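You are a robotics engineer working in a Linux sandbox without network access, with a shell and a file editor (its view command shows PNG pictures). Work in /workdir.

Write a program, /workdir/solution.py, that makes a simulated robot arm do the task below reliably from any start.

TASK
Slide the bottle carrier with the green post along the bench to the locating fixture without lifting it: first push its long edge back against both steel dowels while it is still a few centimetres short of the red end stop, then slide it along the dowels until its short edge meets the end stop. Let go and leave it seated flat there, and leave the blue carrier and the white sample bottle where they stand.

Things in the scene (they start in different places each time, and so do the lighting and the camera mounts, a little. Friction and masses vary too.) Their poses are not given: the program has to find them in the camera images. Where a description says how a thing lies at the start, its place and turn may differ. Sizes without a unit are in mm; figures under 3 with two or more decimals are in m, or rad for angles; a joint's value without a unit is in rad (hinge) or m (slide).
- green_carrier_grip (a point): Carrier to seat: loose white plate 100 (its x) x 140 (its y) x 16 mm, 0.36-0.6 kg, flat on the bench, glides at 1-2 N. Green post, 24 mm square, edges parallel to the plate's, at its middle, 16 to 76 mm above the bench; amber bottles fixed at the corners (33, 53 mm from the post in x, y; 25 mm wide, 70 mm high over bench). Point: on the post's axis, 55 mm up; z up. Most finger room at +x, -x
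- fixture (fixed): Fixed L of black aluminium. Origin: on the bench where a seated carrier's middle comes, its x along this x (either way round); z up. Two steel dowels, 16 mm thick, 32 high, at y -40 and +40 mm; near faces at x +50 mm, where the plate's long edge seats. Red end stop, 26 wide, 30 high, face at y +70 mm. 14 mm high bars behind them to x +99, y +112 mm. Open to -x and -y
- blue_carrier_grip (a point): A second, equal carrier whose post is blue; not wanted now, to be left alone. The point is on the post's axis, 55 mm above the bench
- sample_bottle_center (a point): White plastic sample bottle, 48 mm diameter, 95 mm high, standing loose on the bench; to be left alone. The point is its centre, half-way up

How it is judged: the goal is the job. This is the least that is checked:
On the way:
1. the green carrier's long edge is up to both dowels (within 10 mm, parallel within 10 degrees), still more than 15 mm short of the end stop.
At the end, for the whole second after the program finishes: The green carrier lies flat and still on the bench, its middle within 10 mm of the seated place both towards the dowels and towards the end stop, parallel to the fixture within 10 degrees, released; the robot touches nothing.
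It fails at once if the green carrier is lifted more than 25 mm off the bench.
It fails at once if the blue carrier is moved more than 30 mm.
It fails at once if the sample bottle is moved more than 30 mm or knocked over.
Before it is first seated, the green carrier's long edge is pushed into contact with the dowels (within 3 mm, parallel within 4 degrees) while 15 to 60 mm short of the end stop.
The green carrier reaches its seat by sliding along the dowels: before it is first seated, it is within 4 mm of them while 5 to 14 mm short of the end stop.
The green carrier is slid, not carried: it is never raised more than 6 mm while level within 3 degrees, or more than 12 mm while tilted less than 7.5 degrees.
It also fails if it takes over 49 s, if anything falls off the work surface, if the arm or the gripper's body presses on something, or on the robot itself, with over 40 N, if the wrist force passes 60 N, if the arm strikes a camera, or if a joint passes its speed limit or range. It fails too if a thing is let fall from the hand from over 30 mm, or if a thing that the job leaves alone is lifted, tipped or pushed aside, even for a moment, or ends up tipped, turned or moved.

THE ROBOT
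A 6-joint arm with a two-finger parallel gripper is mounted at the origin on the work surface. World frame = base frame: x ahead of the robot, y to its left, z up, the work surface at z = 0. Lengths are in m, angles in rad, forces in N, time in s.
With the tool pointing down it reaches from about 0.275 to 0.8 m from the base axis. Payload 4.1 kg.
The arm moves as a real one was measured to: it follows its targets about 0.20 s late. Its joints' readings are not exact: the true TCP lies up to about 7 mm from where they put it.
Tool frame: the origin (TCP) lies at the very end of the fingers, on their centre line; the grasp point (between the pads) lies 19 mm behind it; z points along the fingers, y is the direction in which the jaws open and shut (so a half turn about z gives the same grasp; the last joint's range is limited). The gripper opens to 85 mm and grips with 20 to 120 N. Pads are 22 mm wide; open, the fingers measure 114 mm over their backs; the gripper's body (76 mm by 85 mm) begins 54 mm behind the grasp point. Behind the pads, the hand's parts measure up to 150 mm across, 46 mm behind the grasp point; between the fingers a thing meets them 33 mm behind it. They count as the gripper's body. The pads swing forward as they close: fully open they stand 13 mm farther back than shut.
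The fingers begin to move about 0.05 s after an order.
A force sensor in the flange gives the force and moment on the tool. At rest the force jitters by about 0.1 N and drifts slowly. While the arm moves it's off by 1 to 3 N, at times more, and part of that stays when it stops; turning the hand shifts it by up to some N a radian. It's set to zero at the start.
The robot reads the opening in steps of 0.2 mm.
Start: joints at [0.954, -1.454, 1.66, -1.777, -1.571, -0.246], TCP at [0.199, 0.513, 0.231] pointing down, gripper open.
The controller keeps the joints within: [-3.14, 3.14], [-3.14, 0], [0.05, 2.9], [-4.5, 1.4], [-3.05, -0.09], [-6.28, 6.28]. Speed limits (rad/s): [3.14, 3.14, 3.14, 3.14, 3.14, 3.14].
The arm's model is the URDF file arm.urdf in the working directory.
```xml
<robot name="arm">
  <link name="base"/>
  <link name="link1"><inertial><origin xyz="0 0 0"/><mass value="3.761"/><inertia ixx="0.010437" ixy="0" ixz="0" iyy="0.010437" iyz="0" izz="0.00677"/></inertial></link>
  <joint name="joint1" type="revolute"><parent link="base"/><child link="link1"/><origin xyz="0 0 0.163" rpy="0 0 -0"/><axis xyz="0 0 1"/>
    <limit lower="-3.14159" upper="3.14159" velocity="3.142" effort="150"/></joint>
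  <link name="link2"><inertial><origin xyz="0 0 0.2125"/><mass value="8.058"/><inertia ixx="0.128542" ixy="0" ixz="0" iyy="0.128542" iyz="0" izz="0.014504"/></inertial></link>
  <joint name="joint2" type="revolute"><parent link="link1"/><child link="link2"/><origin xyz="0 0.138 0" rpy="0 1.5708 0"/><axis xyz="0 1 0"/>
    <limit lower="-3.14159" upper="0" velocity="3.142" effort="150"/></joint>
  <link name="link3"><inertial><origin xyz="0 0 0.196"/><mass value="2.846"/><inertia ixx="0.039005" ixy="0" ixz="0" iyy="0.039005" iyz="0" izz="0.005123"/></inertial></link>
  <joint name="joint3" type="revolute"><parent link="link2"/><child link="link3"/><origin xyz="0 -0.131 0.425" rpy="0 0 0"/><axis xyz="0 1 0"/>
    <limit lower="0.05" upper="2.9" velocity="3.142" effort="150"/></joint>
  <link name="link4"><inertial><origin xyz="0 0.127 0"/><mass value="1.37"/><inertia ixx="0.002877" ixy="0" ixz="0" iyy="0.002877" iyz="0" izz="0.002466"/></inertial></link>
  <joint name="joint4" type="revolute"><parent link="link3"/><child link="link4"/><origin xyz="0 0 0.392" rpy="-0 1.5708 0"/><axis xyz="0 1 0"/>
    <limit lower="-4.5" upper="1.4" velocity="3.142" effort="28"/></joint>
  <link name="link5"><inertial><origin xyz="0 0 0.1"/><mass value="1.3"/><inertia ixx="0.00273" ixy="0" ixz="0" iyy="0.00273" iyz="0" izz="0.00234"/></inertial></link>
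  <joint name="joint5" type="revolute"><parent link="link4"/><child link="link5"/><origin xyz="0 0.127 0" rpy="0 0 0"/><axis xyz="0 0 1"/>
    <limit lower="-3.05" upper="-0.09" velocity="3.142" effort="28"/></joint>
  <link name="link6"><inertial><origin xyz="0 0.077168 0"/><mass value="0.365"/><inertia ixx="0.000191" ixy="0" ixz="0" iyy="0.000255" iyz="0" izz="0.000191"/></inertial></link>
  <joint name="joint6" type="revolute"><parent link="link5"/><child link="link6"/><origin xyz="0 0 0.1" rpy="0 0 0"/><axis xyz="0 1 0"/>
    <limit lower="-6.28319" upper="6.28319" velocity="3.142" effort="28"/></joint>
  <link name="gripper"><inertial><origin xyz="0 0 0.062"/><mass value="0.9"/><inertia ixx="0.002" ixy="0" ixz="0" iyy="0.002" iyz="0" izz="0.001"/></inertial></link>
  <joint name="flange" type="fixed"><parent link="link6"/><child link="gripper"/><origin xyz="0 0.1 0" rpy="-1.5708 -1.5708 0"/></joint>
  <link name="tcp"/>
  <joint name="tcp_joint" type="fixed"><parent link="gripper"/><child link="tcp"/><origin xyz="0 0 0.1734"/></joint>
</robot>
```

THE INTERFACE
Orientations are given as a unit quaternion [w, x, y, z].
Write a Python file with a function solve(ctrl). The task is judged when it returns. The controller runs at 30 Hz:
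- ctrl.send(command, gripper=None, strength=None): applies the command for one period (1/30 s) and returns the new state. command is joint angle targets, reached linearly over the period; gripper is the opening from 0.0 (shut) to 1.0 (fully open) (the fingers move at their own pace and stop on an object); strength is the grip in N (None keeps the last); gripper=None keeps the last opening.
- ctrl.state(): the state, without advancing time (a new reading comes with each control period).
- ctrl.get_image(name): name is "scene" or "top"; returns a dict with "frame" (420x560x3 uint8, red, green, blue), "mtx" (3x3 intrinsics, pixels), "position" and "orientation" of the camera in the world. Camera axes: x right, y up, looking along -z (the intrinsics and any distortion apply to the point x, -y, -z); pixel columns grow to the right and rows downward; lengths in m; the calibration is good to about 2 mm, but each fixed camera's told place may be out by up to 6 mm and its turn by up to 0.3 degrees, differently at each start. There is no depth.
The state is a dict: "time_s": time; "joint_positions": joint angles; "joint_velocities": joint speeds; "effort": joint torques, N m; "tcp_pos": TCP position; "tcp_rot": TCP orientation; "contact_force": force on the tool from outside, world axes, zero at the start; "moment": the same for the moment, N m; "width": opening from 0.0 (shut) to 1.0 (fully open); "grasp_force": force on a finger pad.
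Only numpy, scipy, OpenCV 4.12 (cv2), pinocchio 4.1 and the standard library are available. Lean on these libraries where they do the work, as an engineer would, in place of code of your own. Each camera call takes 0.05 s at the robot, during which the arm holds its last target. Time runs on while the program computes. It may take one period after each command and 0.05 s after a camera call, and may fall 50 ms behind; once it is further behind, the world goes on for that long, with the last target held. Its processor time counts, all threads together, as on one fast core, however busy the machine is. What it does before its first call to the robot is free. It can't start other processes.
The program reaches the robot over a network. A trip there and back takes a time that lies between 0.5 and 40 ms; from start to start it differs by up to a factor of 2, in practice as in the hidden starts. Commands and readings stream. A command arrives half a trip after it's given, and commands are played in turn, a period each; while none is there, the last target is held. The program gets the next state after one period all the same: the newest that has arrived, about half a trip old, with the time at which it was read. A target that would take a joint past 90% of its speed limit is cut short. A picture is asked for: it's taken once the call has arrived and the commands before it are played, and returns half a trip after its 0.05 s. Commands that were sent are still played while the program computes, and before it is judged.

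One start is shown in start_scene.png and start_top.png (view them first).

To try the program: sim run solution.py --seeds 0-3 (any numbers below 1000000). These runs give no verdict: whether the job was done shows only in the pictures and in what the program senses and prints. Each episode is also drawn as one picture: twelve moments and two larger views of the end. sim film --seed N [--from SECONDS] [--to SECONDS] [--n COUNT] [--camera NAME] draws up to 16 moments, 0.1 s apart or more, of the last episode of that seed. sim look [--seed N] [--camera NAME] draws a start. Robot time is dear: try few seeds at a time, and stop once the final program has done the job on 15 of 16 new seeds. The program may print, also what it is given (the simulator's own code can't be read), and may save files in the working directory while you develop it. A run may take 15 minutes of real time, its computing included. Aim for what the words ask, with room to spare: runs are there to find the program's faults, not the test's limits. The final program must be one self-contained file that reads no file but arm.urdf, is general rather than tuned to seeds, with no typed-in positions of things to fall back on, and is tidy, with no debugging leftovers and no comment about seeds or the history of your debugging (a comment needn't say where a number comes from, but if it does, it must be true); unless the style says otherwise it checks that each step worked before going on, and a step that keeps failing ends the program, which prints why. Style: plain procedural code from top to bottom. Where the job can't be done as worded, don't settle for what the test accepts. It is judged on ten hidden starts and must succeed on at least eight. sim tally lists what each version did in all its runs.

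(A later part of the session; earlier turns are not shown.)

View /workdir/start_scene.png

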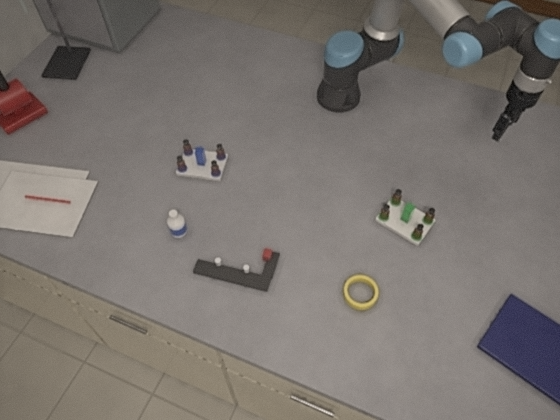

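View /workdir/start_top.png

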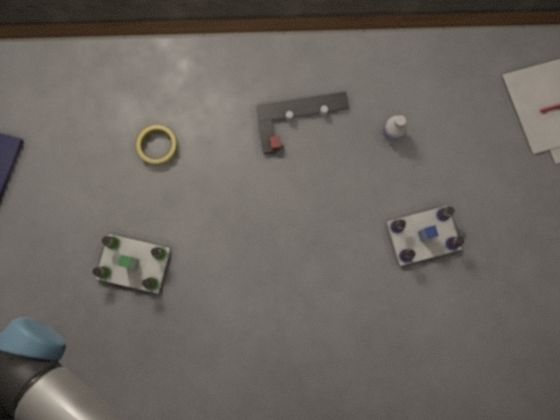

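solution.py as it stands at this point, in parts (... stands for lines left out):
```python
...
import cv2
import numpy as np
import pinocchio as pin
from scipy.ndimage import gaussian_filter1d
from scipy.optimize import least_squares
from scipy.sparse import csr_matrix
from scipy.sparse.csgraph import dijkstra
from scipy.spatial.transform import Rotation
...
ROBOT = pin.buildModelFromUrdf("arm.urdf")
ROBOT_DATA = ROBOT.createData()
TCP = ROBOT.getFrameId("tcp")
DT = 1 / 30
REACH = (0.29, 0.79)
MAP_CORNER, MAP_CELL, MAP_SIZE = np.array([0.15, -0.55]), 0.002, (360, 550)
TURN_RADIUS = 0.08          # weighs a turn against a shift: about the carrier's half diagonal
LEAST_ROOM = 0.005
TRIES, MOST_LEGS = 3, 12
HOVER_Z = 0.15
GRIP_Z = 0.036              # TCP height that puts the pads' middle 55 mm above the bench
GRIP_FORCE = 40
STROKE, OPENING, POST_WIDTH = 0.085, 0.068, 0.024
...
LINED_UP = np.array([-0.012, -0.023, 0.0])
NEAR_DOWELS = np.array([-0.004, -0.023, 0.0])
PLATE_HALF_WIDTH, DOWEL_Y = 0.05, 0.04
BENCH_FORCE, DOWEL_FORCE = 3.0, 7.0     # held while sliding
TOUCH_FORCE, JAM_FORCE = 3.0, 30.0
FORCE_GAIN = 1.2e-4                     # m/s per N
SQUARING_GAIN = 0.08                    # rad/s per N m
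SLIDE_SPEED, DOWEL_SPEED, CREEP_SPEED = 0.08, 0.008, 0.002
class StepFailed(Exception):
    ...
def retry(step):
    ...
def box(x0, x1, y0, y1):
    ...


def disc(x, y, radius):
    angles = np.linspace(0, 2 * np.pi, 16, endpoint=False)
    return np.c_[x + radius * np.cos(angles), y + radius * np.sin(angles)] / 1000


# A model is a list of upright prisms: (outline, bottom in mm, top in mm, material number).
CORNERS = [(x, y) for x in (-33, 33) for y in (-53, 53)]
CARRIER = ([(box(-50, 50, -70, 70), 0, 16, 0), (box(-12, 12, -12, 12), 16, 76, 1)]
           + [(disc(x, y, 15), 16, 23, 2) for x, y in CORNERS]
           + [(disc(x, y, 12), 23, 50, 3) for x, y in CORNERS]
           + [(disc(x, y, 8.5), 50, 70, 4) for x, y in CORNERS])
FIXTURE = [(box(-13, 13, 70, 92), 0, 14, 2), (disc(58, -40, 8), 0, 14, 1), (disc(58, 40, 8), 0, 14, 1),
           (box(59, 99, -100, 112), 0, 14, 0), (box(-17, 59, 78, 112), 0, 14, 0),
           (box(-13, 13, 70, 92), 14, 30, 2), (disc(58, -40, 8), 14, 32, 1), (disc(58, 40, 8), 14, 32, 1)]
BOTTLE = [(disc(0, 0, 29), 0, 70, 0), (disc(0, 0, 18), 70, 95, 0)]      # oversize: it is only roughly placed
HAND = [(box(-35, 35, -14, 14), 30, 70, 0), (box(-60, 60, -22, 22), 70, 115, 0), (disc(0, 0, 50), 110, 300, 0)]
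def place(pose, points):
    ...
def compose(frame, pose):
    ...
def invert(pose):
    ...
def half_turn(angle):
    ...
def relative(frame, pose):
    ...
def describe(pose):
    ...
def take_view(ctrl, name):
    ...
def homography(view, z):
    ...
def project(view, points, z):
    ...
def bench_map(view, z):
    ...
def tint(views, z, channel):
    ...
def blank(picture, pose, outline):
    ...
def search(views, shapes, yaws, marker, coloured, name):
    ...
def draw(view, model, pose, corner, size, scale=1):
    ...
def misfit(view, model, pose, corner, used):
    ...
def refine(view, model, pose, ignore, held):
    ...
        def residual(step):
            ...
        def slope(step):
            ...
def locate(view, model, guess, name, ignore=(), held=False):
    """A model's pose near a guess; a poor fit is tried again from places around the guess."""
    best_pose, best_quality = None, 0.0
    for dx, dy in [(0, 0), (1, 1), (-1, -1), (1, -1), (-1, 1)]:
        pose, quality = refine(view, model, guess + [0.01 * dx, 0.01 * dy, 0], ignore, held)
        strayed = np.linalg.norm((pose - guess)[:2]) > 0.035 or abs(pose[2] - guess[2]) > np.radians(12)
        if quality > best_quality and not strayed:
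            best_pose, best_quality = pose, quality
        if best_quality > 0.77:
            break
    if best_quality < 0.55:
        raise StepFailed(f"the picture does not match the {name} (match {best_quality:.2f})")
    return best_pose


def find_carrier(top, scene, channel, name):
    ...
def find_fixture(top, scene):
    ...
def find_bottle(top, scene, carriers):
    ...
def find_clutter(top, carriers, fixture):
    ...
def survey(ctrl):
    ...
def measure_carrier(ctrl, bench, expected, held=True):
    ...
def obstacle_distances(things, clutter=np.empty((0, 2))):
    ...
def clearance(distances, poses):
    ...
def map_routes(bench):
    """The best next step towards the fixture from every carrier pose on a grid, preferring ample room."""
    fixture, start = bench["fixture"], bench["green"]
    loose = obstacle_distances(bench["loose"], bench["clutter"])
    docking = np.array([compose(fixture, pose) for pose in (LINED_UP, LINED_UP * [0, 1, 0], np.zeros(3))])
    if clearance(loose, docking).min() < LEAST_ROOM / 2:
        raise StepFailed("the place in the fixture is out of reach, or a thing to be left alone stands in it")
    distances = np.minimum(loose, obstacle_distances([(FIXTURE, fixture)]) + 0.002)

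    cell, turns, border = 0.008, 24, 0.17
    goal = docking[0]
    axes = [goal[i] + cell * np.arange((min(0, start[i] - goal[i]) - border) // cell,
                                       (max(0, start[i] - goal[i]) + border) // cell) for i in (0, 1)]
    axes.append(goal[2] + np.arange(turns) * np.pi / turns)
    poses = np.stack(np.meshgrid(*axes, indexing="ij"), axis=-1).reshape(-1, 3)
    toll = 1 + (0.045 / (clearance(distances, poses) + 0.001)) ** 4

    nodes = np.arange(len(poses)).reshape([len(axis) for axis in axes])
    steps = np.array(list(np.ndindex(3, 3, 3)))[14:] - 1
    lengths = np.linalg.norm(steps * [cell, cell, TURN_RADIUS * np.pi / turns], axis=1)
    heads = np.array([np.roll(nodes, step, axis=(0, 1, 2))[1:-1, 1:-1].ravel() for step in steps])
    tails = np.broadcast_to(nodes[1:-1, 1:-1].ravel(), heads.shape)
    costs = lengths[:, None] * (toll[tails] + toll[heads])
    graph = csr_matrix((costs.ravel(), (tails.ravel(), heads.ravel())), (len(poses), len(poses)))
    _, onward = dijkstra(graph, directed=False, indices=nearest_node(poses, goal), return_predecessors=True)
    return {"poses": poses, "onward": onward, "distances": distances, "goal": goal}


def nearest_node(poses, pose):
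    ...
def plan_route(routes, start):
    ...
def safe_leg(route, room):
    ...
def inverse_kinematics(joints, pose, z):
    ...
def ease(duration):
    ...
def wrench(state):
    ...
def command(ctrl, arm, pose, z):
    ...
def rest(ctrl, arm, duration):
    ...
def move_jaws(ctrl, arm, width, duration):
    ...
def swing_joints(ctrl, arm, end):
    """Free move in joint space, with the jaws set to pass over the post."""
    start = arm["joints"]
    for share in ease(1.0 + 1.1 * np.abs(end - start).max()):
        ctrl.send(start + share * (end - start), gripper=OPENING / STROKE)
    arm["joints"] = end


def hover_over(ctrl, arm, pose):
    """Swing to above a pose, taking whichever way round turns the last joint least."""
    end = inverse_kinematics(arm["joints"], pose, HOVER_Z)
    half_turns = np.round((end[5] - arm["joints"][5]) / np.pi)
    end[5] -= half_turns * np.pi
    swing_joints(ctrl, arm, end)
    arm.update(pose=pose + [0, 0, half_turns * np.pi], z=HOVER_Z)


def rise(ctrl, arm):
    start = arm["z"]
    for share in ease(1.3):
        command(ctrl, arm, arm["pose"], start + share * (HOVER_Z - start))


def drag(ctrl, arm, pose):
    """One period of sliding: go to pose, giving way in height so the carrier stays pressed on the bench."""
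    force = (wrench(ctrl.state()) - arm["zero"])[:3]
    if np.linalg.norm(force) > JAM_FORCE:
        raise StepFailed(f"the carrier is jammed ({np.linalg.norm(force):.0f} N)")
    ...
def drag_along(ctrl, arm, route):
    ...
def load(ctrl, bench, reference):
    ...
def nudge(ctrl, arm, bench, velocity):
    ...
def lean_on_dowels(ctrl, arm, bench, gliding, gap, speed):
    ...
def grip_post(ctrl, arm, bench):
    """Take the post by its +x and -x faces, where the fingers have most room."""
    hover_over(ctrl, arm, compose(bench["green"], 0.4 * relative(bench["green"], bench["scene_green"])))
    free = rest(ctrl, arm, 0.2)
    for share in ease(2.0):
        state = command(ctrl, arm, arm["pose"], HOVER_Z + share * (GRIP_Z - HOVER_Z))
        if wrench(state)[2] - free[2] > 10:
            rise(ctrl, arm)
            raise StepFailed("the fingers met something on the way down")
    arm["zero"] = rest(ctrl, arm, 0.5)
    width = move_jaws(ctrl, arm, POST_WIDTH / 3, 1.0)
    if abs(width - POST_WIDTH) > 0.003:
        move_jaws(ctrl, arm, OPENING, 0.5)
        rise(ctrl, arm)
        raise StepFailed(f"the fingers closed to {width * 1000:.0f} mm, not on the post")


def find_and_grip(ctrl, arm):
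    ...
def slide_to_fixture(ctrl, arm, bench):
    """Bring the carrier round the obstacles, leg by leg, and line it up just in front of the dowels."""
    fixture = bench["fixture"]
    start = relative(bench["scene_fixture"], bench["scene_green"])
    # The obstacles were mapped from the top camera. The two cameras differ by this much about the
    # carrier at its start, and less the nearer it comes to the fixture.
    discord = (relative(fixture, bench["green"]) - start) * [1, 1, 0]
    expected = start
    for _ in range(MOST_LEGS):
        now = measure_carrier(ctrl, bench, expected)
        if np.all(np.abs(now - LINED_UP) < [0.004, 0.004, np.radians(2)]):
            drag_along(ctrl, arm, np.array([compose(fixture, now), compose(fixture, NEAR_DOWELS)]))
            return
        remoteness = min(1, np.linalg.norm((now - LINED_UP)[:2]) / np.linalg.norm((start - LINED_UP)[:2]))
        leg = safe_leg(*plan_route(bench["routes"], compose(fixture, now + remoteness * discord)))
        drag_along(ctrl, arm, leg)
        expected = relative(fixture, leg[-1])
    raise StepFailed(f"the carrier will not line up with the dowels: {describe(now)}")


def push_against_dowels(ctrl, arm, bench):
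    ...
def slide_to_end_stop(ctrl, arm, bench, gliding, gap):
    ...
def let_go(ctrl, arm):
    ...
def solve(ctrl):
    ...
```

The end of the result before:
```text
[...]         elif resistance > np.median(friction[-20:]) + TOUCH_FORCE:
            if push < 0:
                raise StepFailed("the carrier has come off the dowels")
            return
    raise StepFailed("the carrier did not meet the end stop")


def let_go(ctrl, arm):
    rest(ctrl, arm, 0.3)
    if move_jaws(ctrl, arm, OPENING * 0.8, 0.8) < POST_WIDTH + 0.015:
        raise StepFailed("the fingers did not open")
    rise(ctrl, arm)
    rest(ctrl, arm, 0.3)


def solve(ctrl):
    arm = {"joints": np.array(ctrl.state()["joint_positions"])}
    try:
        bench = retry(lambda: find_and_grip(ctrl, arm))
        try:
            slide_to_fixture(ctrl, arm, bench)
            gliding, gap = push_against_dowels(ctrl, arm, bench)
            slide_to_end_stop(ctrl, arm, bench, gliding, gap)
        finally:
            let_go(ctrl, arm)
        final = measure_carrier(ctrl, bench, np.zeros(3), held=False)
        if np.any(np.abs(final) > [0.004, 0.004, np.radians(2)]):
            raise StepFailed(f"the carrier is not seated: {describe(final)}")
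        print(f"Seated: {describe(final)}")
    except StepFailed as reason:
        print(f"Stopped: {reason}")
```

```bash
cd /workdir; python - <<'E'
s=open('solution.py').read()
def rep(a,b):
    global s
    assert a in s,a
    s=s.replace(a,b)
rep("best_quality > 0.77","best_quality > 0.75")
rep("# A model is a list of upright prisms: (outline, bottom in mm, top in mm, material number).\n","# A model is a list of upright prisms: (outline, bottom in mm, top in mm, material number).\n# HAND only masks the part of a held carrier that the camera cannot see.\n")
rep("    hover_over(ctrl, arm, compose(","    # Aim between the two cameras' readings, a little nearer to the top camera's.\n    hover_over(ctrl, arm, compose(")
rep('''            drag_along(ctrl, arm, np.array([compose(fixture, now)''','''            # Ending with a move towards the dowels leaves the bench's friction acting as it will in the push.
            drag_along(ctrl, arm, np.array([compose(fixture, now)''')
rep('''    if clearance(loose, docking).min() < LEAST_ROOM / 2:
        raise StepFailed("the place in the fixture is out of reach, or a thing to be left alone stands in it")''','''    if not REACH[0] < np.linalg.norm(fixture[:2]) < REACH[1]:
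        raise StepFailed("the fixture is out of reach")
    if clearance(loose, docking).min() < LEAST_ROOM / 2:
        raise StepFailed("a thing that must be left alone stands where the carrier has to go")''')
open('solution.py','w').write(s)
E
cat > dev_audit.py <<'E'
exec(open('dev.py').read())
_s2=_solve
def _solve(ctrl):
    home=np.array(ctrl.state()['joint_positions']);_s2(ctrl)
    n=len(ctrl.log);arm={'joints':ctrl.log[-1][0]};swing_joints(ctrl,arm,home);rest(ctrl,arm,.5)
    t1=take_view(ctrl,'top')
    class C:
        it=iter(ctrl.ims)
        def get_image(s,n): return next(s.it)[2]
    t0=take_view(C(),'top');C.it=iter(ctrl.ims);b=survey(C())
    print('TOP seat',describe(relative(b['fixture'],locate(t1,CARRIER,b['fixture'],'g'))))
    for (m,p),nm in zip(b['loose'],('blue','bottle')):
        c=tuple(project(t0,p[None,:2],.04)[0]);k=70 if nm=='blue' else 30
        A,B=(cv2.getRectSubPix(t['image'].mean(2),(k,k),c) for t in (t0,t1))
        W=cv2.findTransformECC(A,B,np.eye(2,3,dtype='f4'),cv2.MOTION_TRANSLATION)[1];print(nm,'shift px',W[:,2].round(2))
    F=np.array([s['contact_force'][2] for q,s in ctrl.log[:n] if s['grasp_force']>30]);print('Fz held min/mean',np.convolve(F,np.ones(5)/5,'valid').min().round(1),F.mean().round(1))
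E
sim run dev_audit.py --seeds 24; sim run dev_audit.py --seeds 30-31
```

```text
seed 24: ran (35.74 s, 3.88 s of it while the program computed)
  peaks (forces smoothed over 0.04 s; joint_speed as a share of its limit): {'wrist_N': 13.62, 'joint_speed': 0.35}
  printed:
      t=9.2 seen-exp x 1.0 mm, y 0.4 mm, yaw 0.4 deg q [0.89]
      t=12.6 seen-exp x -3.3 mm, y -1.3 mm, yaw -0.2 deg q [0.88]
      t=14.2 seen-exp x -0.0 mm, y 0.1 mm, yaw 0.1 deg q [0.89]
      t=20.1 seen-exp x 2.5 mm, y -0.0 mm, yaw -0.0 deg q [0.9]
    Against both dowels: x 2.5 mm, y -23.0 mm, yaw -0.0 deg
      t=29.5 seen-exp x 1.8 mm, y 0.7 mm, yaw -0.3 deg q [0.77]
    Seated: x 1.8 mm, y 0.7 mm, yaw -0.3 deg
    TOP seat x 0.5 mm, y -0.5 mm, yaw 0.3 deg
    blue shift px [-0. -0.]
    bottle shift px [ 0.08 -0.05]
    Fz held min/mean 0.9 3.8
    LOG logs/r15529041.pkl
seed 24 drawn, picture: /workdir/pics/film_46_24.png
1 run
seed 30: ran (40.17 s, 4.18 s of it while the program computed)
  peaks (forces smoothed over 0.04 s; joint_speed as a share of its limit): {'wrist_N': 11.57, 'joint_speed': 0.39}
  printed:
      t=8.7 seen-exp x 0.3 mm, y -2.5 mm, yaw 0.9 deg q [0.91]
      t=16.9 seen-exp x -0.5 mm, y 11.4 mm, yaw -0.7 deg q [0.85]
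      t=20.2 seen-exp x -0.5 mm, y 0.7 mm, yaw -0.7 deg q [0.83]
      t=25.6 seen-exp x 1.3 mm, y 0.2 mm, yaw 0.3 deg q [0.87]
    Against both dowels: x 1.3 mm, y -22.8 mm, yaw 0.3 deg
      t=33.6 seen-exp x 1.9 mm, y -0.8 mm, yaw -0.3 deg q [0.85]
    Seated: x 1.9 mm, y -0.8 mm, yaw -0.3 deg
    TOP seat x 0.6 mm, y 0.1 mm, yaw -0.0 deg
    blue shift px [0. 0.]
    bottle shift px [-0.    0.01]
    Fz held min/mean -0.7 2.8
    LOG logs/r14925219.pkl
seed 31: ran (42.51 s, 5.99 s of it while the program computed)
  peaks (forces smoothed over 0.04 s; joint_speed as a share of its limit): {'wrist_N': 13.9, 'joint_speed': 0.38}
  printed:
      t=10.4 seen-exp x 2.3 mm, y 3.4 mm, yaw 0.9 deg q [0.85]
      t=17.9 seen-exp x 2.8 mm, y -1.5 mm, yaw -0.6 deg q [0.9]
      t=19.8 seen-exp x 0.0 mm, y -0.3 mm, yaw 0.2 deg q [0.89]
      t=26.3 seen-exp x 1.2 mm, y 0.4 mm, yaw -0.1 deg q [0.9]
    Against both dowels: x 1.2 mm, y -22.6 mm, yaw -0.1 deg
      t=35.7 seen-exp x 0.7 mm, y 0.2 mm, yaw -0.2 deg q [0.7  0.69 0.69 0.69 0.69]
    Seated: x 0.7 mm, y 0.2 mm, yaw -0.2 deg
    TOP seat x -1.6 mm, y 0.3 mm, yaw -0.0 deg
    blue shift px [ 0. -0.]
    bottle shift px [0.01 0.04]
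    Fz held min/mean -0.9 3.9
    LOG logs/r15471579.pkl
seed 30 drawn, picture: /workdir/pics/film_48_30.png
seed 31 drawn, picture: /workdir/pics/film_48_31.png
2 run
```

```bash
cd /workdir; sim run solution.py --seeds 1000-1003; sim run solution.py --seeds 1004-1007
```

```text
seed 1000: ran (34.0 s, 2.71 s of it while the program computed)
  peaks (forces smoothed over 0.04 s; joint_speed as a share of its limit): {'wrist_N': 13.55, 'joint_speed': 0.37}
  printed:
    Against both dowels: x 1.9 mm, y -23.6 mm, yaw 0.2 deg
    Seated: x 1.0 mm, y 1.2 mm, yaw 0.2 deg
seed 1001: ran (34.58 s, 2.57 s of it while the program computed)
  peaks (forces smoothed over 0.04 s; joint_speed as a share of its limit): {'wrist_N': 14.06, 'joint_speed': 0.39}
  printed:
    Against both dowels: x 1.7 mm, y -22.4 mm, yaw -0.4 deg
    Seated: x 0.8 mm, y -1.1 mm, yaw -0.2 deg
seed 1002: ran (33.13 s, 2.01 s of it while the program computed)
  peaks (forces smoothed over 0.04 s; joint_speed as a share of its limit): {'wrist_N': 13.24, 'joint_speed': 0.28}
  printed:
    Against both dowels: x 2.1 mm, y -23.4 mm, yaw -0.0 deg
    Seated: x 1.5 mm, y 1.1 mm, yaw 0.0 deg
seed 1003: ran (32.47 s, 2.53 s of it while the program computed)
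  peaks (forces smoothed over 0.04 s; joint_speed as a share of its limit): {'wrist_N': 11.46, 'joint_speed': 0.36}
  printed:
    Against both dowels: x 2.1 mm, y -23.1 mm, yaw -0.1 deg
    Seated: x 1.4 mm, y 0.7 mm, yaw 0.1 deg
seed 1000 drawn, picture: /workdir/pics/film_52_1000.png
seed 1001 drawn, picture: /workdir/pics/film_52_1001.png
seed 1002 drawn, picture: /workdir/pics/film_52_1002.png
seed 1003 drawn, picture: /workdir/pics/film_52_1003.png
4 run
seed 1004: ran (37.9 s, 3.49 s of it while the program computed)
  peaks (forces smoothed over 0.04 s; joint_speed as a share of its limit): {'wrist_N': 12.53, 'joint_speed': 0.24}
  printed:
    Against both dowels: x 0.7 mm, y -22.7 mm, yaw -0.8 deg
    Seated: x 0.7 mm, y 0.1 mm, yaw -0.3 deg
seed 1005: ran (33.78 s, 2.55 s of it while the program computed)
  peaks (forces smoothed over 0.04 s; joint_speed as a share of its limit): {'wrist_N': 12.53, 'joint_speed': 0.23}
  printed:
    Against both dowels: x 1.1 mm, y -23.1 mm, yaw -0.1 deg
    Seated: x 0.9 mm, y -0.0 mm, yaw -0.5 deg
seed 1006: ran (35.59 s, 2.61 s of it while the program computed)
  peaks (forces smoothed over 0.04 s; joint_speed as a share of its limit): {'wrist_N': 15.92, 'joint_speed': 0.38}
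  printed:
    Against both dowels: x 0.3 mm, y -22.8 mm, yaw -0.1 deg
    Seated: x 0.7 mm, y 0.4 mm, yaw -0.4 deg
seed 1007: ran (36.4 s, 2.38 s of it while the program computed)
  peaks (forces smoothed over 0.04 s; joint_speed as a share of its limit): {'wrist_N': 15.09, 'joint_speed': 0.34}
  printed:
    Against both dowels: x 2.3 mm, y -23.1 mm, yaw -0.1 deg
    Seated: x 2.4 mm, y 0.7 mm, yaw 0.3 deg
seed 1004 drawn, picture: /workdir/pics/film_56_1004.png
seed 1005 drawn, picture: /workdir/pics/film_56_1005.png
seed 1006 drawn, picture: /workdir/pics/film_56_1006.png
seed 1007 drawn, picture: /workdir/pics/film_56_1007.png
4 run
```

```bash
cd /workdir; sim run solution.py --seeds 1008-1011; sim run solution.py --seeds 1012-1015; sim tally
python - <<'E'
import cv2,glob,numpy as np
for part in (0,1):
    L=[]
    for s in range(1000+8*part,1008+8*part):
        im=cv2.imread(glob.glob(f'pics/film_*_{s}.png')[0])
        a=cv2.resize(im[0:225,0:300],(600,450),interpolation=cv2.INTER_CUBIC);b=im[675:1125,600:1200]
        t=np.hstack([a[110:370,90:510],b[110:370,90:510]]).copy();cv2.putText(t,str(s),(5,20),0,.7,(0,255,255),2);L.append(t)
    cv2.imwrite(f'end{part}.png',np.vstack([np.hstack(L[i:i+2]) for i in range(0,8,2)]))
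E
```

View /workdir/end0.png

View /workdir/end1.png

```text
seed 1008: ran (31.55 s, 2.53 s of it while the program computed)
  peaks (forces smoothed over 0.04 s; joint_speed as a share of its limit): {'wrist_N': 13.41, 'joint_speed': 0.23}
  printed:
    Against both dowels: x 2.2 mm, y -22.7 mm, yaw -0.5 deg
    Seated: x 1.7 mm, y -0.4 mm, yaw -0.1 deg
seed 1009: ran (33.68 s, 2.09 s of it while the program computed)
  peaks (forces smoothed over 0.04 s; joint_speed as a share of its limit): {'wrist_N': 13.1, 'joint_speed': 0.34}
  printed:
    Against both dowels: x -0.4 mm, y -23.2 mm, yaw -0.3 deg
    Seated: x 0.3 mm, y 1.5 mm, yaw -0.3 deg
seed 1010: ran (33.46 s, 2.44 s of it while the program computed)
  peaks (forces smoothed over 0.04 s; joint_speed as a share of its limit): {'wrist_N': 12.5, 'joint_speed': 0.32}
  printed:
    Against both dowels: x 0.9 mm, y -22.6 mm, yaw -0.3 deg
    Seated: x 0.5 mm, y -0.5 mm, yaw 0.3 deg
seed 1011: ran (32.1 s, 3.44 s of it while the program computed)
  peaks (forces smoothed over 0.04 s; joint_speed as a share of its limit): {'wrist_N': 14.84, 'joint_speed': 0.27}
  printed:
    Against both dowels: x 1.4 mm, y -22.2 mm, yaw -0.5 deg
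    Seated: x 2.0 mm, y -0.0 mm, yaw -0.5 deg
seed 1008 drawn, picture: /workdir/pics/film_60_1008.png
seed 1009 drawn, picture: /workdir/pics/film_60_1009.png
seed 1010 drawn, picture: /workdir/pics/film_60_1010.png
seed 1011 drawn, picture: /workdir/pics/film_60_1011.png
4 run
seed 1012: ran (33.08 s, 2.8 s of it while the program computed)
  peaks (forces smoothed over 0.04 s; joint_speed as a share of its limit): {'wrist_N': 13.05, 'joint_speed': 0.24}
  printed:
    Against both dowels: x 2.0 mm, y -22.2 mm, yaw -0.4 deg
    Seated: x 1.2 mm, y -1.5 mm, yaw -0.2 deg
seed 1013: ran (31.79 s, 2.76 s of it while the program computed)
  peaks (forces smoothed over 0.04 s; joint_speed as a share of its limit): {'wrist_N': 13.31, 'joint_speed': 0.35}
  printed:
    Against both dowels: x 1.4 mm, y -23.6 mm, yaw -0.0 deg
    Seated: x 1.4 mm, y 0.7 mm, yaw -0.1 deg
seed 1014: ran (30.98 s, 2.53 s of it while the program computed)
  peaks (forces smoothed over 0.04 s; joint_speed as a share of its limit): {'wrist_N': 13.12, 'joint_speed': 0.29}
  printed:
    Against both dowels: x 1.6 mm, y -23.2 mm, yaw 0.1 deg
    Seated: x 2.2 mm, y -0.4 mm, yaw -0.5 deg
seed 1015: ran (13.17 s, 6.55 s of it while the program computed)
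  peaks (forces smoothed over 0.04 s; joint_speed as a share of its limit): {'wrist_N': 0.09, 'joint_speed': 0.0}
  printed:
    Trying again: the arm cannot reach x 383.5 mm, y -239.7 mm, yaw 123.8 deg
    Trying again: the arm cannot reach x 383.5 mm, y -239.8 mm, yaw 123.8 deg
    Stopped: the arm cannot reach x 383.5 mm, y -239.8 mm, yaw 123.8 deg
seed 1012 drawn, picture: /workdir/pics/film_64_1012.png
seed 1013 drawn, picture: /workdir/pics/film_64_1013.png
seed 1014 drawn, picture: /workdir/pics/film_64_1014.png
seed 1015 drawn, picture: /workdir/pics/film_64_1015.png
4 run
version 1, cap.py: 12 runs, on seeds 0-11; peak wrist force 0 N, highest fall 0 mm, largest shift of a thing to be left alone 0 mm
version 2, exp1.py: 1 runs, on seeds 5; peak wrist force 25 N, highest fall 0 mm, largest shift of a thing to be left alone 0 mm
version 3, dev.py: 6 runs, on seeds 1-2,20-21,34-35; peak wrist force 14 N, highest fall 0 mm, largest shift of a thing to be left alone 0 mm
version 4, dev_off.py: 2 runs, on seeds 3,6; peak wrist force 14 N, highest fall 0 mm, largest shift of a thing to be left alone 0 mm
version 5, cap.py: 24 runs, on seeds 12-35; peak wrist force 0 N, highest fall 0 mm, largest shift of a thing to be left alone 0 mm
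version 6, dev_audit.py: 3 runs, on seeds 24,30-31; peak wrist force 14 N, highest fall 0 mm, largest shift of a thing to be left alone 0 mm
version 7, solution.py as it stands: 16 runs, on seeds 1000-1015; peak wrist force 16 N, highest fall 0 mm, largest shift of a thing to be left alone 0 mm
```

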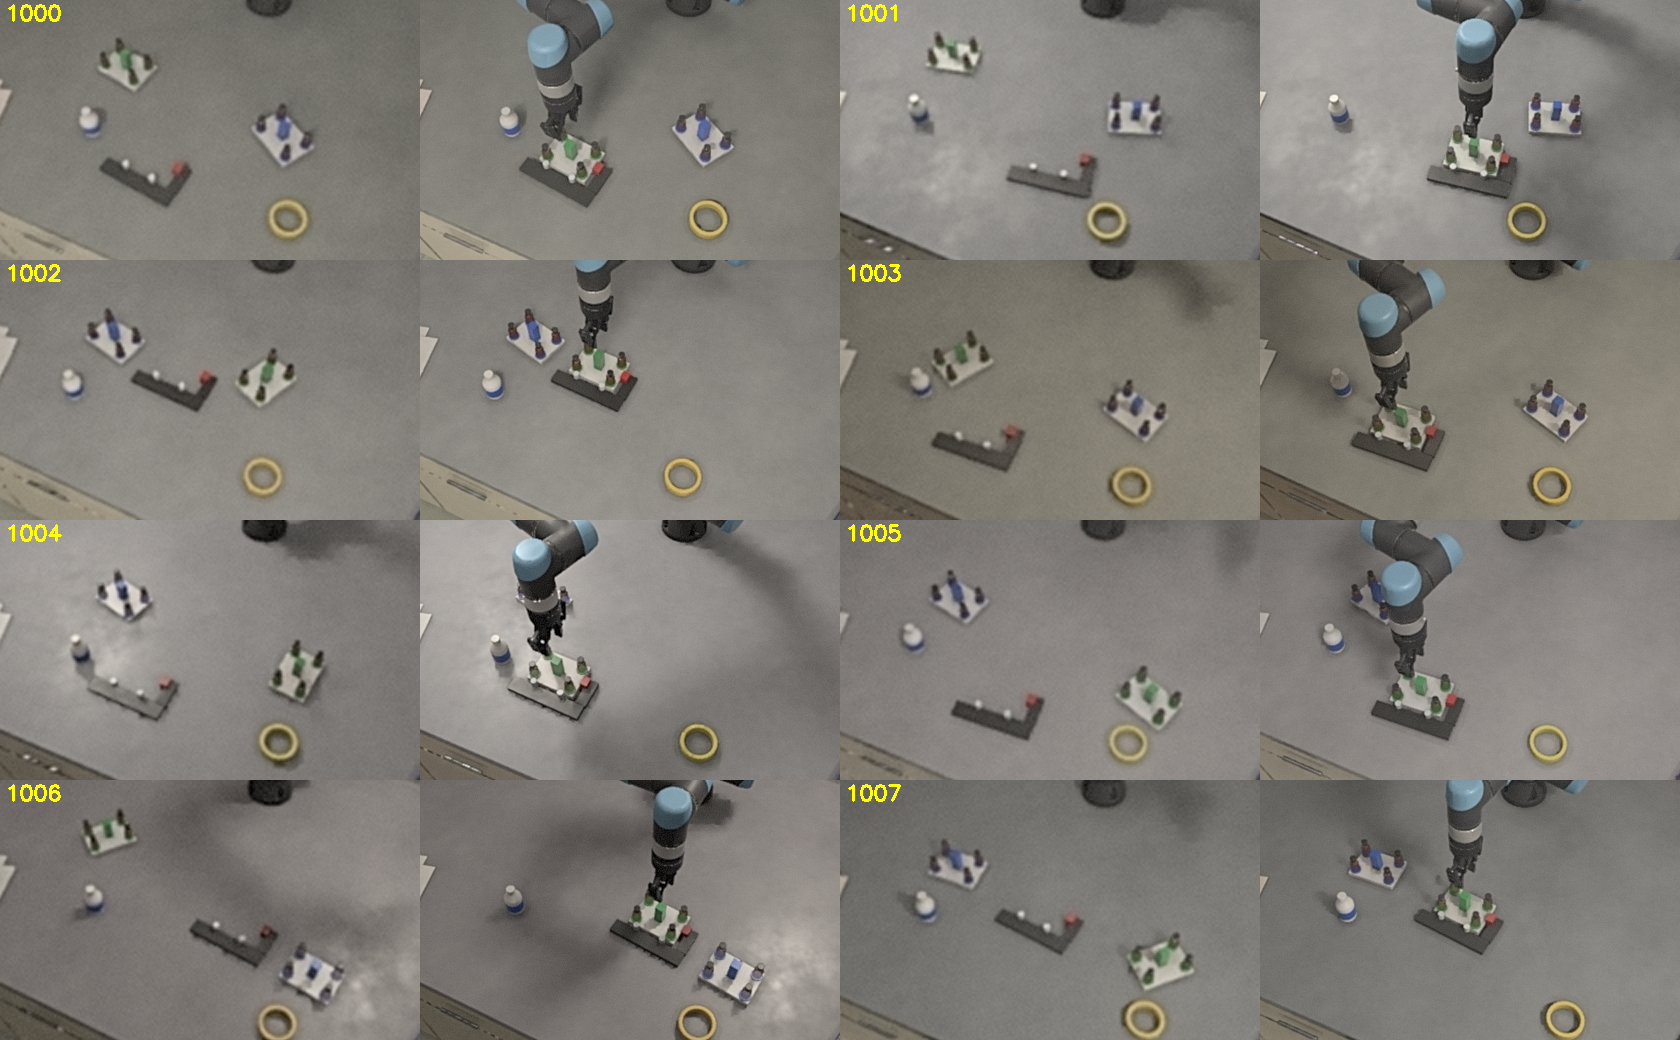

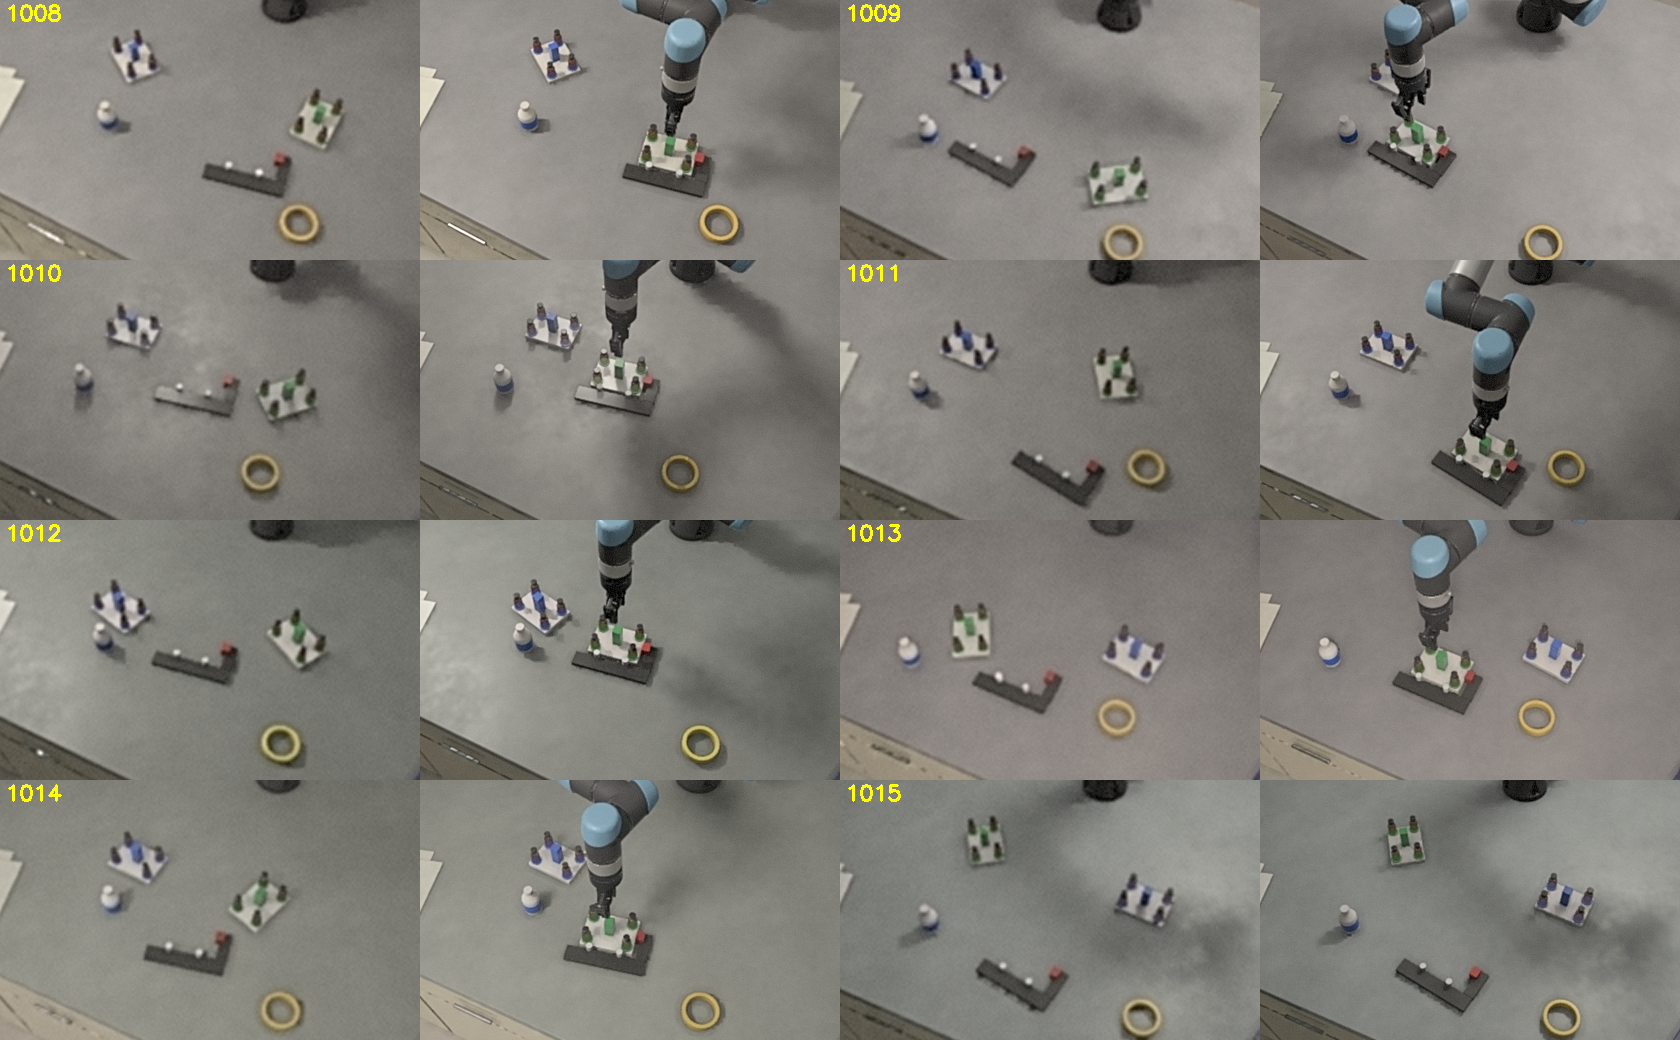

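```bash
cd /workdir; python - <<'E'
s=open('solution.py').read()
i=s.index("def hover_over");j=s.index("def rise")
s=s[:i]+'''def hover_over(ctrl, arm, pose):
    """Swing to above a pose, taking whichever way round turns the last joint least."""
    pin.framesForwardKinematics(ROBOT, ROBOT_DATA, arm["joints"])
    hand = ROBOT_DATA.oMf[TCP]
    base_turn = np.arctan2(pose[1], pose[0]) - np.arctan2(hand.translation[1], hand.translation[0])
    yaw = np.arctan2(hand.rotation[1, 1], hand.rotation[0, 1]) + base_turn
    wrist_turn = half_turn(pose[2] - yaw)
    pose = np.r_[pose[:2], yaw + wrist_turn]
    # Turning base and wrist first leaves the solver only a short way to go.
    guess = arm["joints"] + [base_turn, 0, 0, 0, 0, -wrist_turn]
    swing_joints(ctrl, arm, inverse_kinematics(guess, pose, HOVER_Z))
    arm.update(pose=pose, z=HOVER_Z)


'''+s[j:]
open('solution.py','w').write(s)
E
cat > ikt.py <<'E'
from solution import *
q0=np.array([0.954,-1.454,1.66,-1.777,-1.571,-0.246])
class C:
    def send(s,q,**k): s.Q.append(q)
E_=[];zmin=9;vmax=0;n=0
for x in np.arange(.3,.72,.04):
  for y in np.arange(-.48,.49,.06):
    if np.hypot(x,y)>.79: continue
    for a in np.radians(np.arange(-10,200,13)):
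        c=C();c.Q=[];arm={'joints':q0.copy()};hover_over(c,arm,np.array([x,y,a]));n+=1
        assert abs(half_turn(arm['pose'][2]-a))<1e-9
        E_.append(arm['joints']);vmax=max(vmax,np.abs(np.diff(c.Q,axis=0)).max()*30)
        for q in c.Q[::8]:
            pin.framesForwardKinematics(ROBOT,ROBOT_DATA,q);zmin=min(zmin,ROBOT_DATA.oMf[TCP].translation[2])
print(n,np.min(E_,0).round(2),np.max(E_,0).round(2),zmin,vmax)
E
python ikt.py && sim run solution.py --seeds 1015 && sim run solution.py --seeds 2000-2003
```

```text
3077 [-1.25 -2.08  0.96 -2.   -1.57 -1.93] [ 0.77 -0.83  2.37 -1.71 -1.57  1.39] 0.1499999816886618 1.284482602620598
seed 1015: ran (33.69 s, 2.42 s of it while the program computed)
  peaks (forces smoothed over 0.04 s; joint_speed as a share of its limit): {'wrist_N': 14.58, 'joint_speed': 0.38}
  printed:
    Against both dowels: x -0.3 mm, y -22.9 mm, yaw -0.2 deg
    Seated: x 0.4 mm, y 1.1 mm, yaw 0.0 deg
seed 1015 drawn, picture: /workdir/pics/film_65_1015.png
1 run
seed 2000: ran (31.47 s, 2.48 s of it while the program computed)
  peaks (forces smoothed over 0.04 s; joint_speed as a share of its limit): {'wrist_N': 13.95, 'joint_speed': 0.31}
  printed:
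    Against both dowels: x -0.5 mm, y -23.4 mm, yaw -0.3 deg
    Seated: x 0.4 mm, y 0.7 mm, yaw -0.3 deg
seed 2001: ran (34.13 s, 2.5 s of it while the program computed)
  peaks (forces smoothed over 0.04 s; joint_speed as a share of its limit): {'wrist_N': 13.8, 'joint_speed': 0.37}
  printed:
    Against both dowels: x 2.0 mm, y -22.4 mm, yaw 0.0 deg
    Seated: x 1.8 mm, y -0.2 mm, yaw -0.2 deg
seed 2002: ran (32.53 s, 2.46 s of it while the program computed)
  peaks (forces smoothed over 0.04 s; joint_speed as a share of its limit): {'wrist_N': 15.55, 'joint_speed': 0.37}
  printed:
    Against both dowels: x 1.2 mm, y -23.0 mm, yaw 0.0 deg
    Seated: x 0.7 mm, y 0.4 mm, yaw -0.1 deg
seed 2003: ran (35.95 s, 2.38 s of it while the program computed)
  peaks (forces smoothed over 0.04 s; joint_speed as a share of its limit): {'wrist_N': 13.43, 'joint_speed': 0.33}
  printed:
    Against both dowels: x 1.3 mm, y -22.7 mm, yaw -0.4 deg
    Seated: x 1.6 mm, y -0.2 mm, yaw -0.1 deg
seed 2000 drawn, picture: /workdir/pics/film_69_2000.png
seed 2001 drawn, picture: /workdir/pics/film_69_2001.png
seed 2002 drawn, picture: /workdir/pics/film_69_2002.png
seed 2003 drawn, picture: /workdir/pics/film_69_2003.png
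4 run
```

```bash
cd /workdir; for r in 2004-2007 2008-2011 2012-2015; do sim run solution.py --seeds $r | grep -v drawn; done; sim tally | tail -2
python - <<'E'
import cv2,glob,numpy as np
L=[]
for s in range(2000,2016):
    im=cv2.imread(glob.glob(f'pics/film_*_{s}.png')[0])
    a=cv2.resize(im[0:225,0:300],(600,450),interpolation=cv2.INTER_CUBIC);b=im[675:1125,600:1200]
    t=np.hstack([a[130:370,110:490],b[130:370,110:490]]).copy();cv2.putText(t,str(s),(5,20),0,.7,(0,255,255),2);L.append(t)
cv2.imwrite('end0.png',np.vstack([np.hstack(L[i:i+2]) for i in range(0,16,2)]))
E
grep -n -i "seed\|DBG\|debug" solution.py; awk 'length>120' solution.py | wc -l
```

View /workdir/end0.png

```text
seed 2004: ran (32.4 s, 2.34 s of it while the program computed)
  peaks (forces smoothed over 0.04 s; joint_speed as a share of its limit): {'wrist_N': 11.66, 'joint_speed': 0.37}
  printed:
    Against both dowels: x 0.3 mm, y -23.0 mm, yaw -0.2 deg
    Seated: x 0.8 mm, y 0.8 mm, yaw -0.4 deg
seed 2005: ran (34.72 s, 3.16 s of it while the program computed)
  peaks (forces smoothed over 0.04 s; joint_speed as a share of its limit): {'wrist_N': 12.03, 'joint_speed': 0.27}
  printed:
    Against both dowels: x 2.6 mm, y -22.2 mm, yaw -0.5 deg
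    Seated: x 1.8 mm, y -1.1 mm, yaw -0.3 deg
seed 2006: ran (33.28 s, 2.5 s of it while the program computed)
  peaks (forces smoothed over 0.04 s; joint_speed as a share of its limit): {'wrist_N': 14.93, 'joint_speed': 0.27}
  printed:
    Against both dowels: x 2.1 mm, y -23.1 mm, yaw 0.0 deg
    Seated: x 1.4 mm, y 0.4 mm, yaw 0.0 deg
seed 2007: ran (34.31 s, 3.73 s of it while the program computed)
  peaks (forces smoothed over 0.04 s; joint_speed as a share of its limit): {'wrist_N': 14.6, 'joint_speed': 0.33}
  printed:
    Against both dowels: x 1.7 mm, y -22.0 mm, yaw -0.5 deg
    Seated: x 1.7 mm, y -0.4 mm, yaw -0.4 deg
4 run
seed 2008: ran (32.5 s, 2.27 s of it while the program computed)
  peaks (forces smoothed over 0.04 s; joint_speed as a share of its limit): {'wrist_N': 15.27, 'joint_speed': 0.36}
  printed:
    Against both dowels: x 2.9 mm, y -22.6 mm, yaw 0.2 deg
    Seated: x 0.8 mm, y 1.4 mm, yaw -0.4 deg
seed 2009: ran (32.0 s, 2.62 s of it while the program computed)
  peaks (forces smoothed over 0.04 s; joint_speed as a share of its limit): {'wrist_N': 13.42, 'joint_speed': 0.36}
  printed:
    Against both dowels: x 2.8 mm, y -22.6 mm, yaw -0.1 deg
    Seated: x 1.2 mm, y 0.1 mm, yaw -0.5 deg
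seed 2010: ran (34.03 s, 2.66 s of it while the program computed)
  peaks (forces smoothed over 0.04 s; joint_speed as a share of its limit): {'wrist_N': 14.49, 'joint_speed': 0.29}
  printed:
    Against both dowels: x 0.1 mm, y -23.5 mm, yaw -0.3 deg
    Seated: x 0.6 mm, y 1.4 mm, yaw -0.4 deg
seed 2011: ran (32.02 s, 2.36 s of it while the program computed)
  peaks (forces smoothed over 0.04 s; joint_speed as a share of its limit): {'wrist_N': 14.32, 'joint_speed': 0.27}
  printed:
    Against both dowels: x 1.2 mm, y -22.7 mm, yaw -0.3 deg
    Seated: x 1.0 mm, y 0.1 mm, yaw -0.3 deg
4 run
seed 2012: ran (30.83 s, 2.57 s of it while the program computed)
  peaks (forces smoothed over 0.04 s; joint_speed as a share of its limit): {'wrist_N': 12.33, 'joint_speed': 0.37}
  printed:
    Against both dowels: x 0.5 mm, y -22.8 mm, yaw -0.4 deg
    Seated: x 1.0 mm, y 0.3 mm, yaw 0.2 deg
seed 2013: ran (34.27 s, 2.53 s of it while the program computed)
  peaks (forces smoothed over 0.04 s; joint_speed as a share of its limit): {'wrist_N': 13.84, 'joint_speed': 0.36}
  printed:
    Against both dowels: x 2.7 mm, y -22.0 mm, yaw -0.8 deg
    Seated: x 1.4 mm, y -1.3 mm, yaw -0.2 deg
seed 2014: ran (35.52 s, 2.57 s of it while the program computed)
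  peaks (forces smoothed over 0.04 s; joint_speed as a share of its limit): {'wrist_N': 12.57, 'joint_speed': 0.39}
  printed:
    Against both dowels: x 2.8 mm, y -23.7 mm, yaw 0.0 deg
    Seated: x 1.4 mm, y 1.2 mm, yaw -0.1 deg
seed 2015: ran (32.92 s, 3.44 s of it while the program computed)
  peaks (forces smoothed over 0.04 s; joint_speed as a share of its limit): {'wrist_N': 12.63, 'joint_speed': 0.29}
  printed:
    Against both dowels: x 1.2 mm, y -22.8 mm, yaw 0.1 deg
    Seated: x 0.7 mm, y 0.4 mm, yaw -0.2 deg
4 run
version 7, solution.py: 16 runs, on seeds 1000-1015; peak wrist force 16 N, highest fall 0 mm, largest shift of a thing to be left alone 0 mm
version 8, solution.py as it stands: 17 runs, on seeds 1015,2000-2015; peak wrist force 16 N, highest fall 0 mm, largest shift of a thing to be left alone 0 mm
0
```

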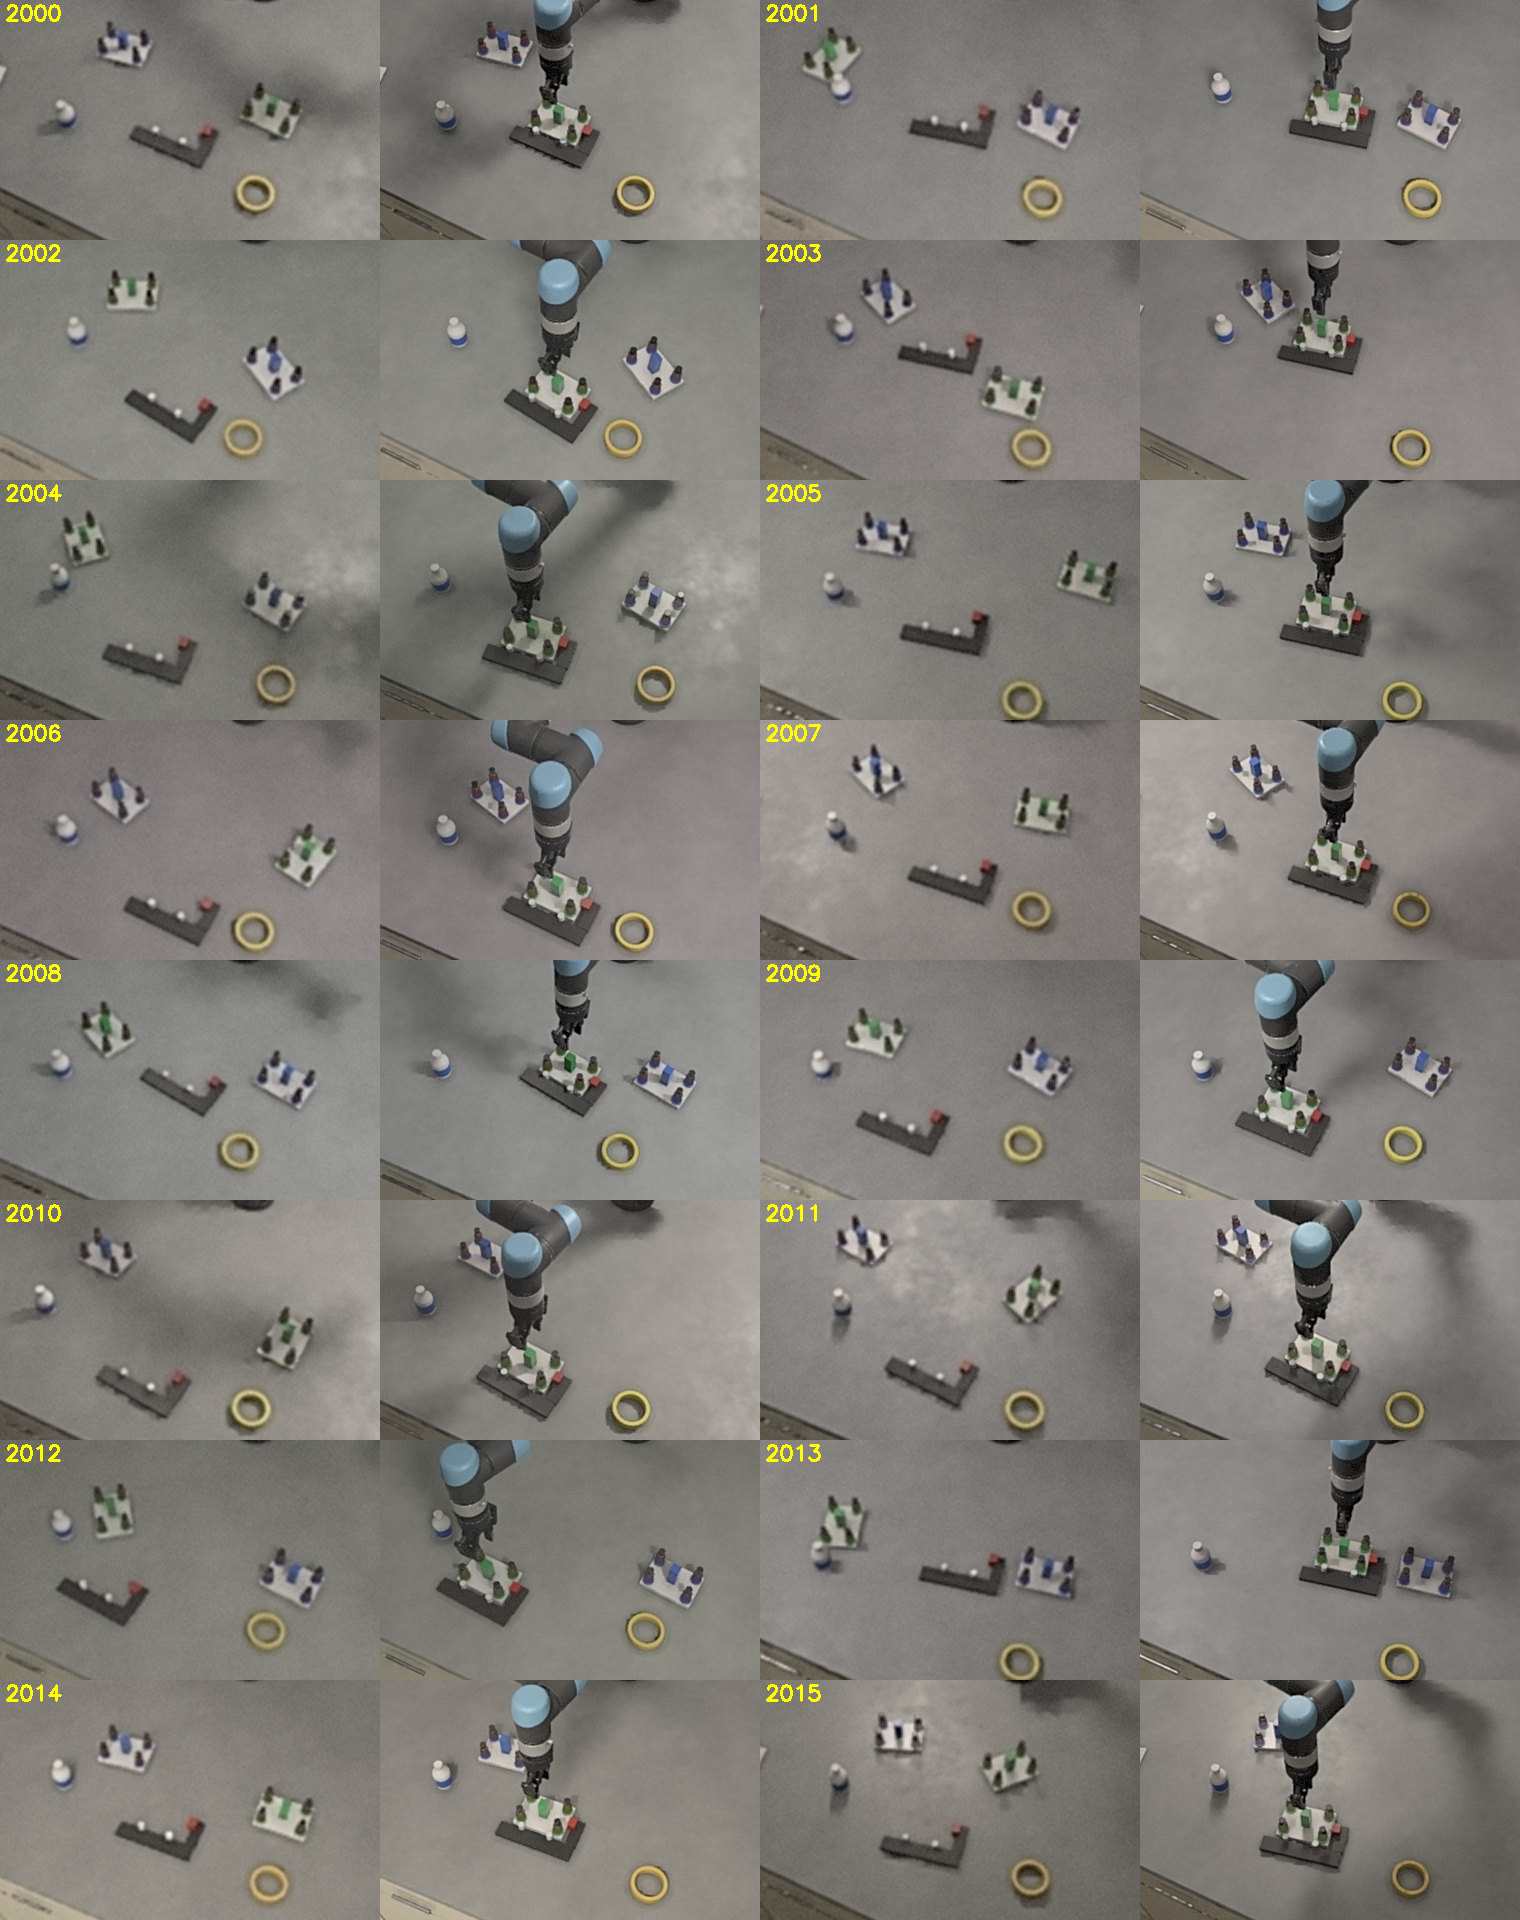

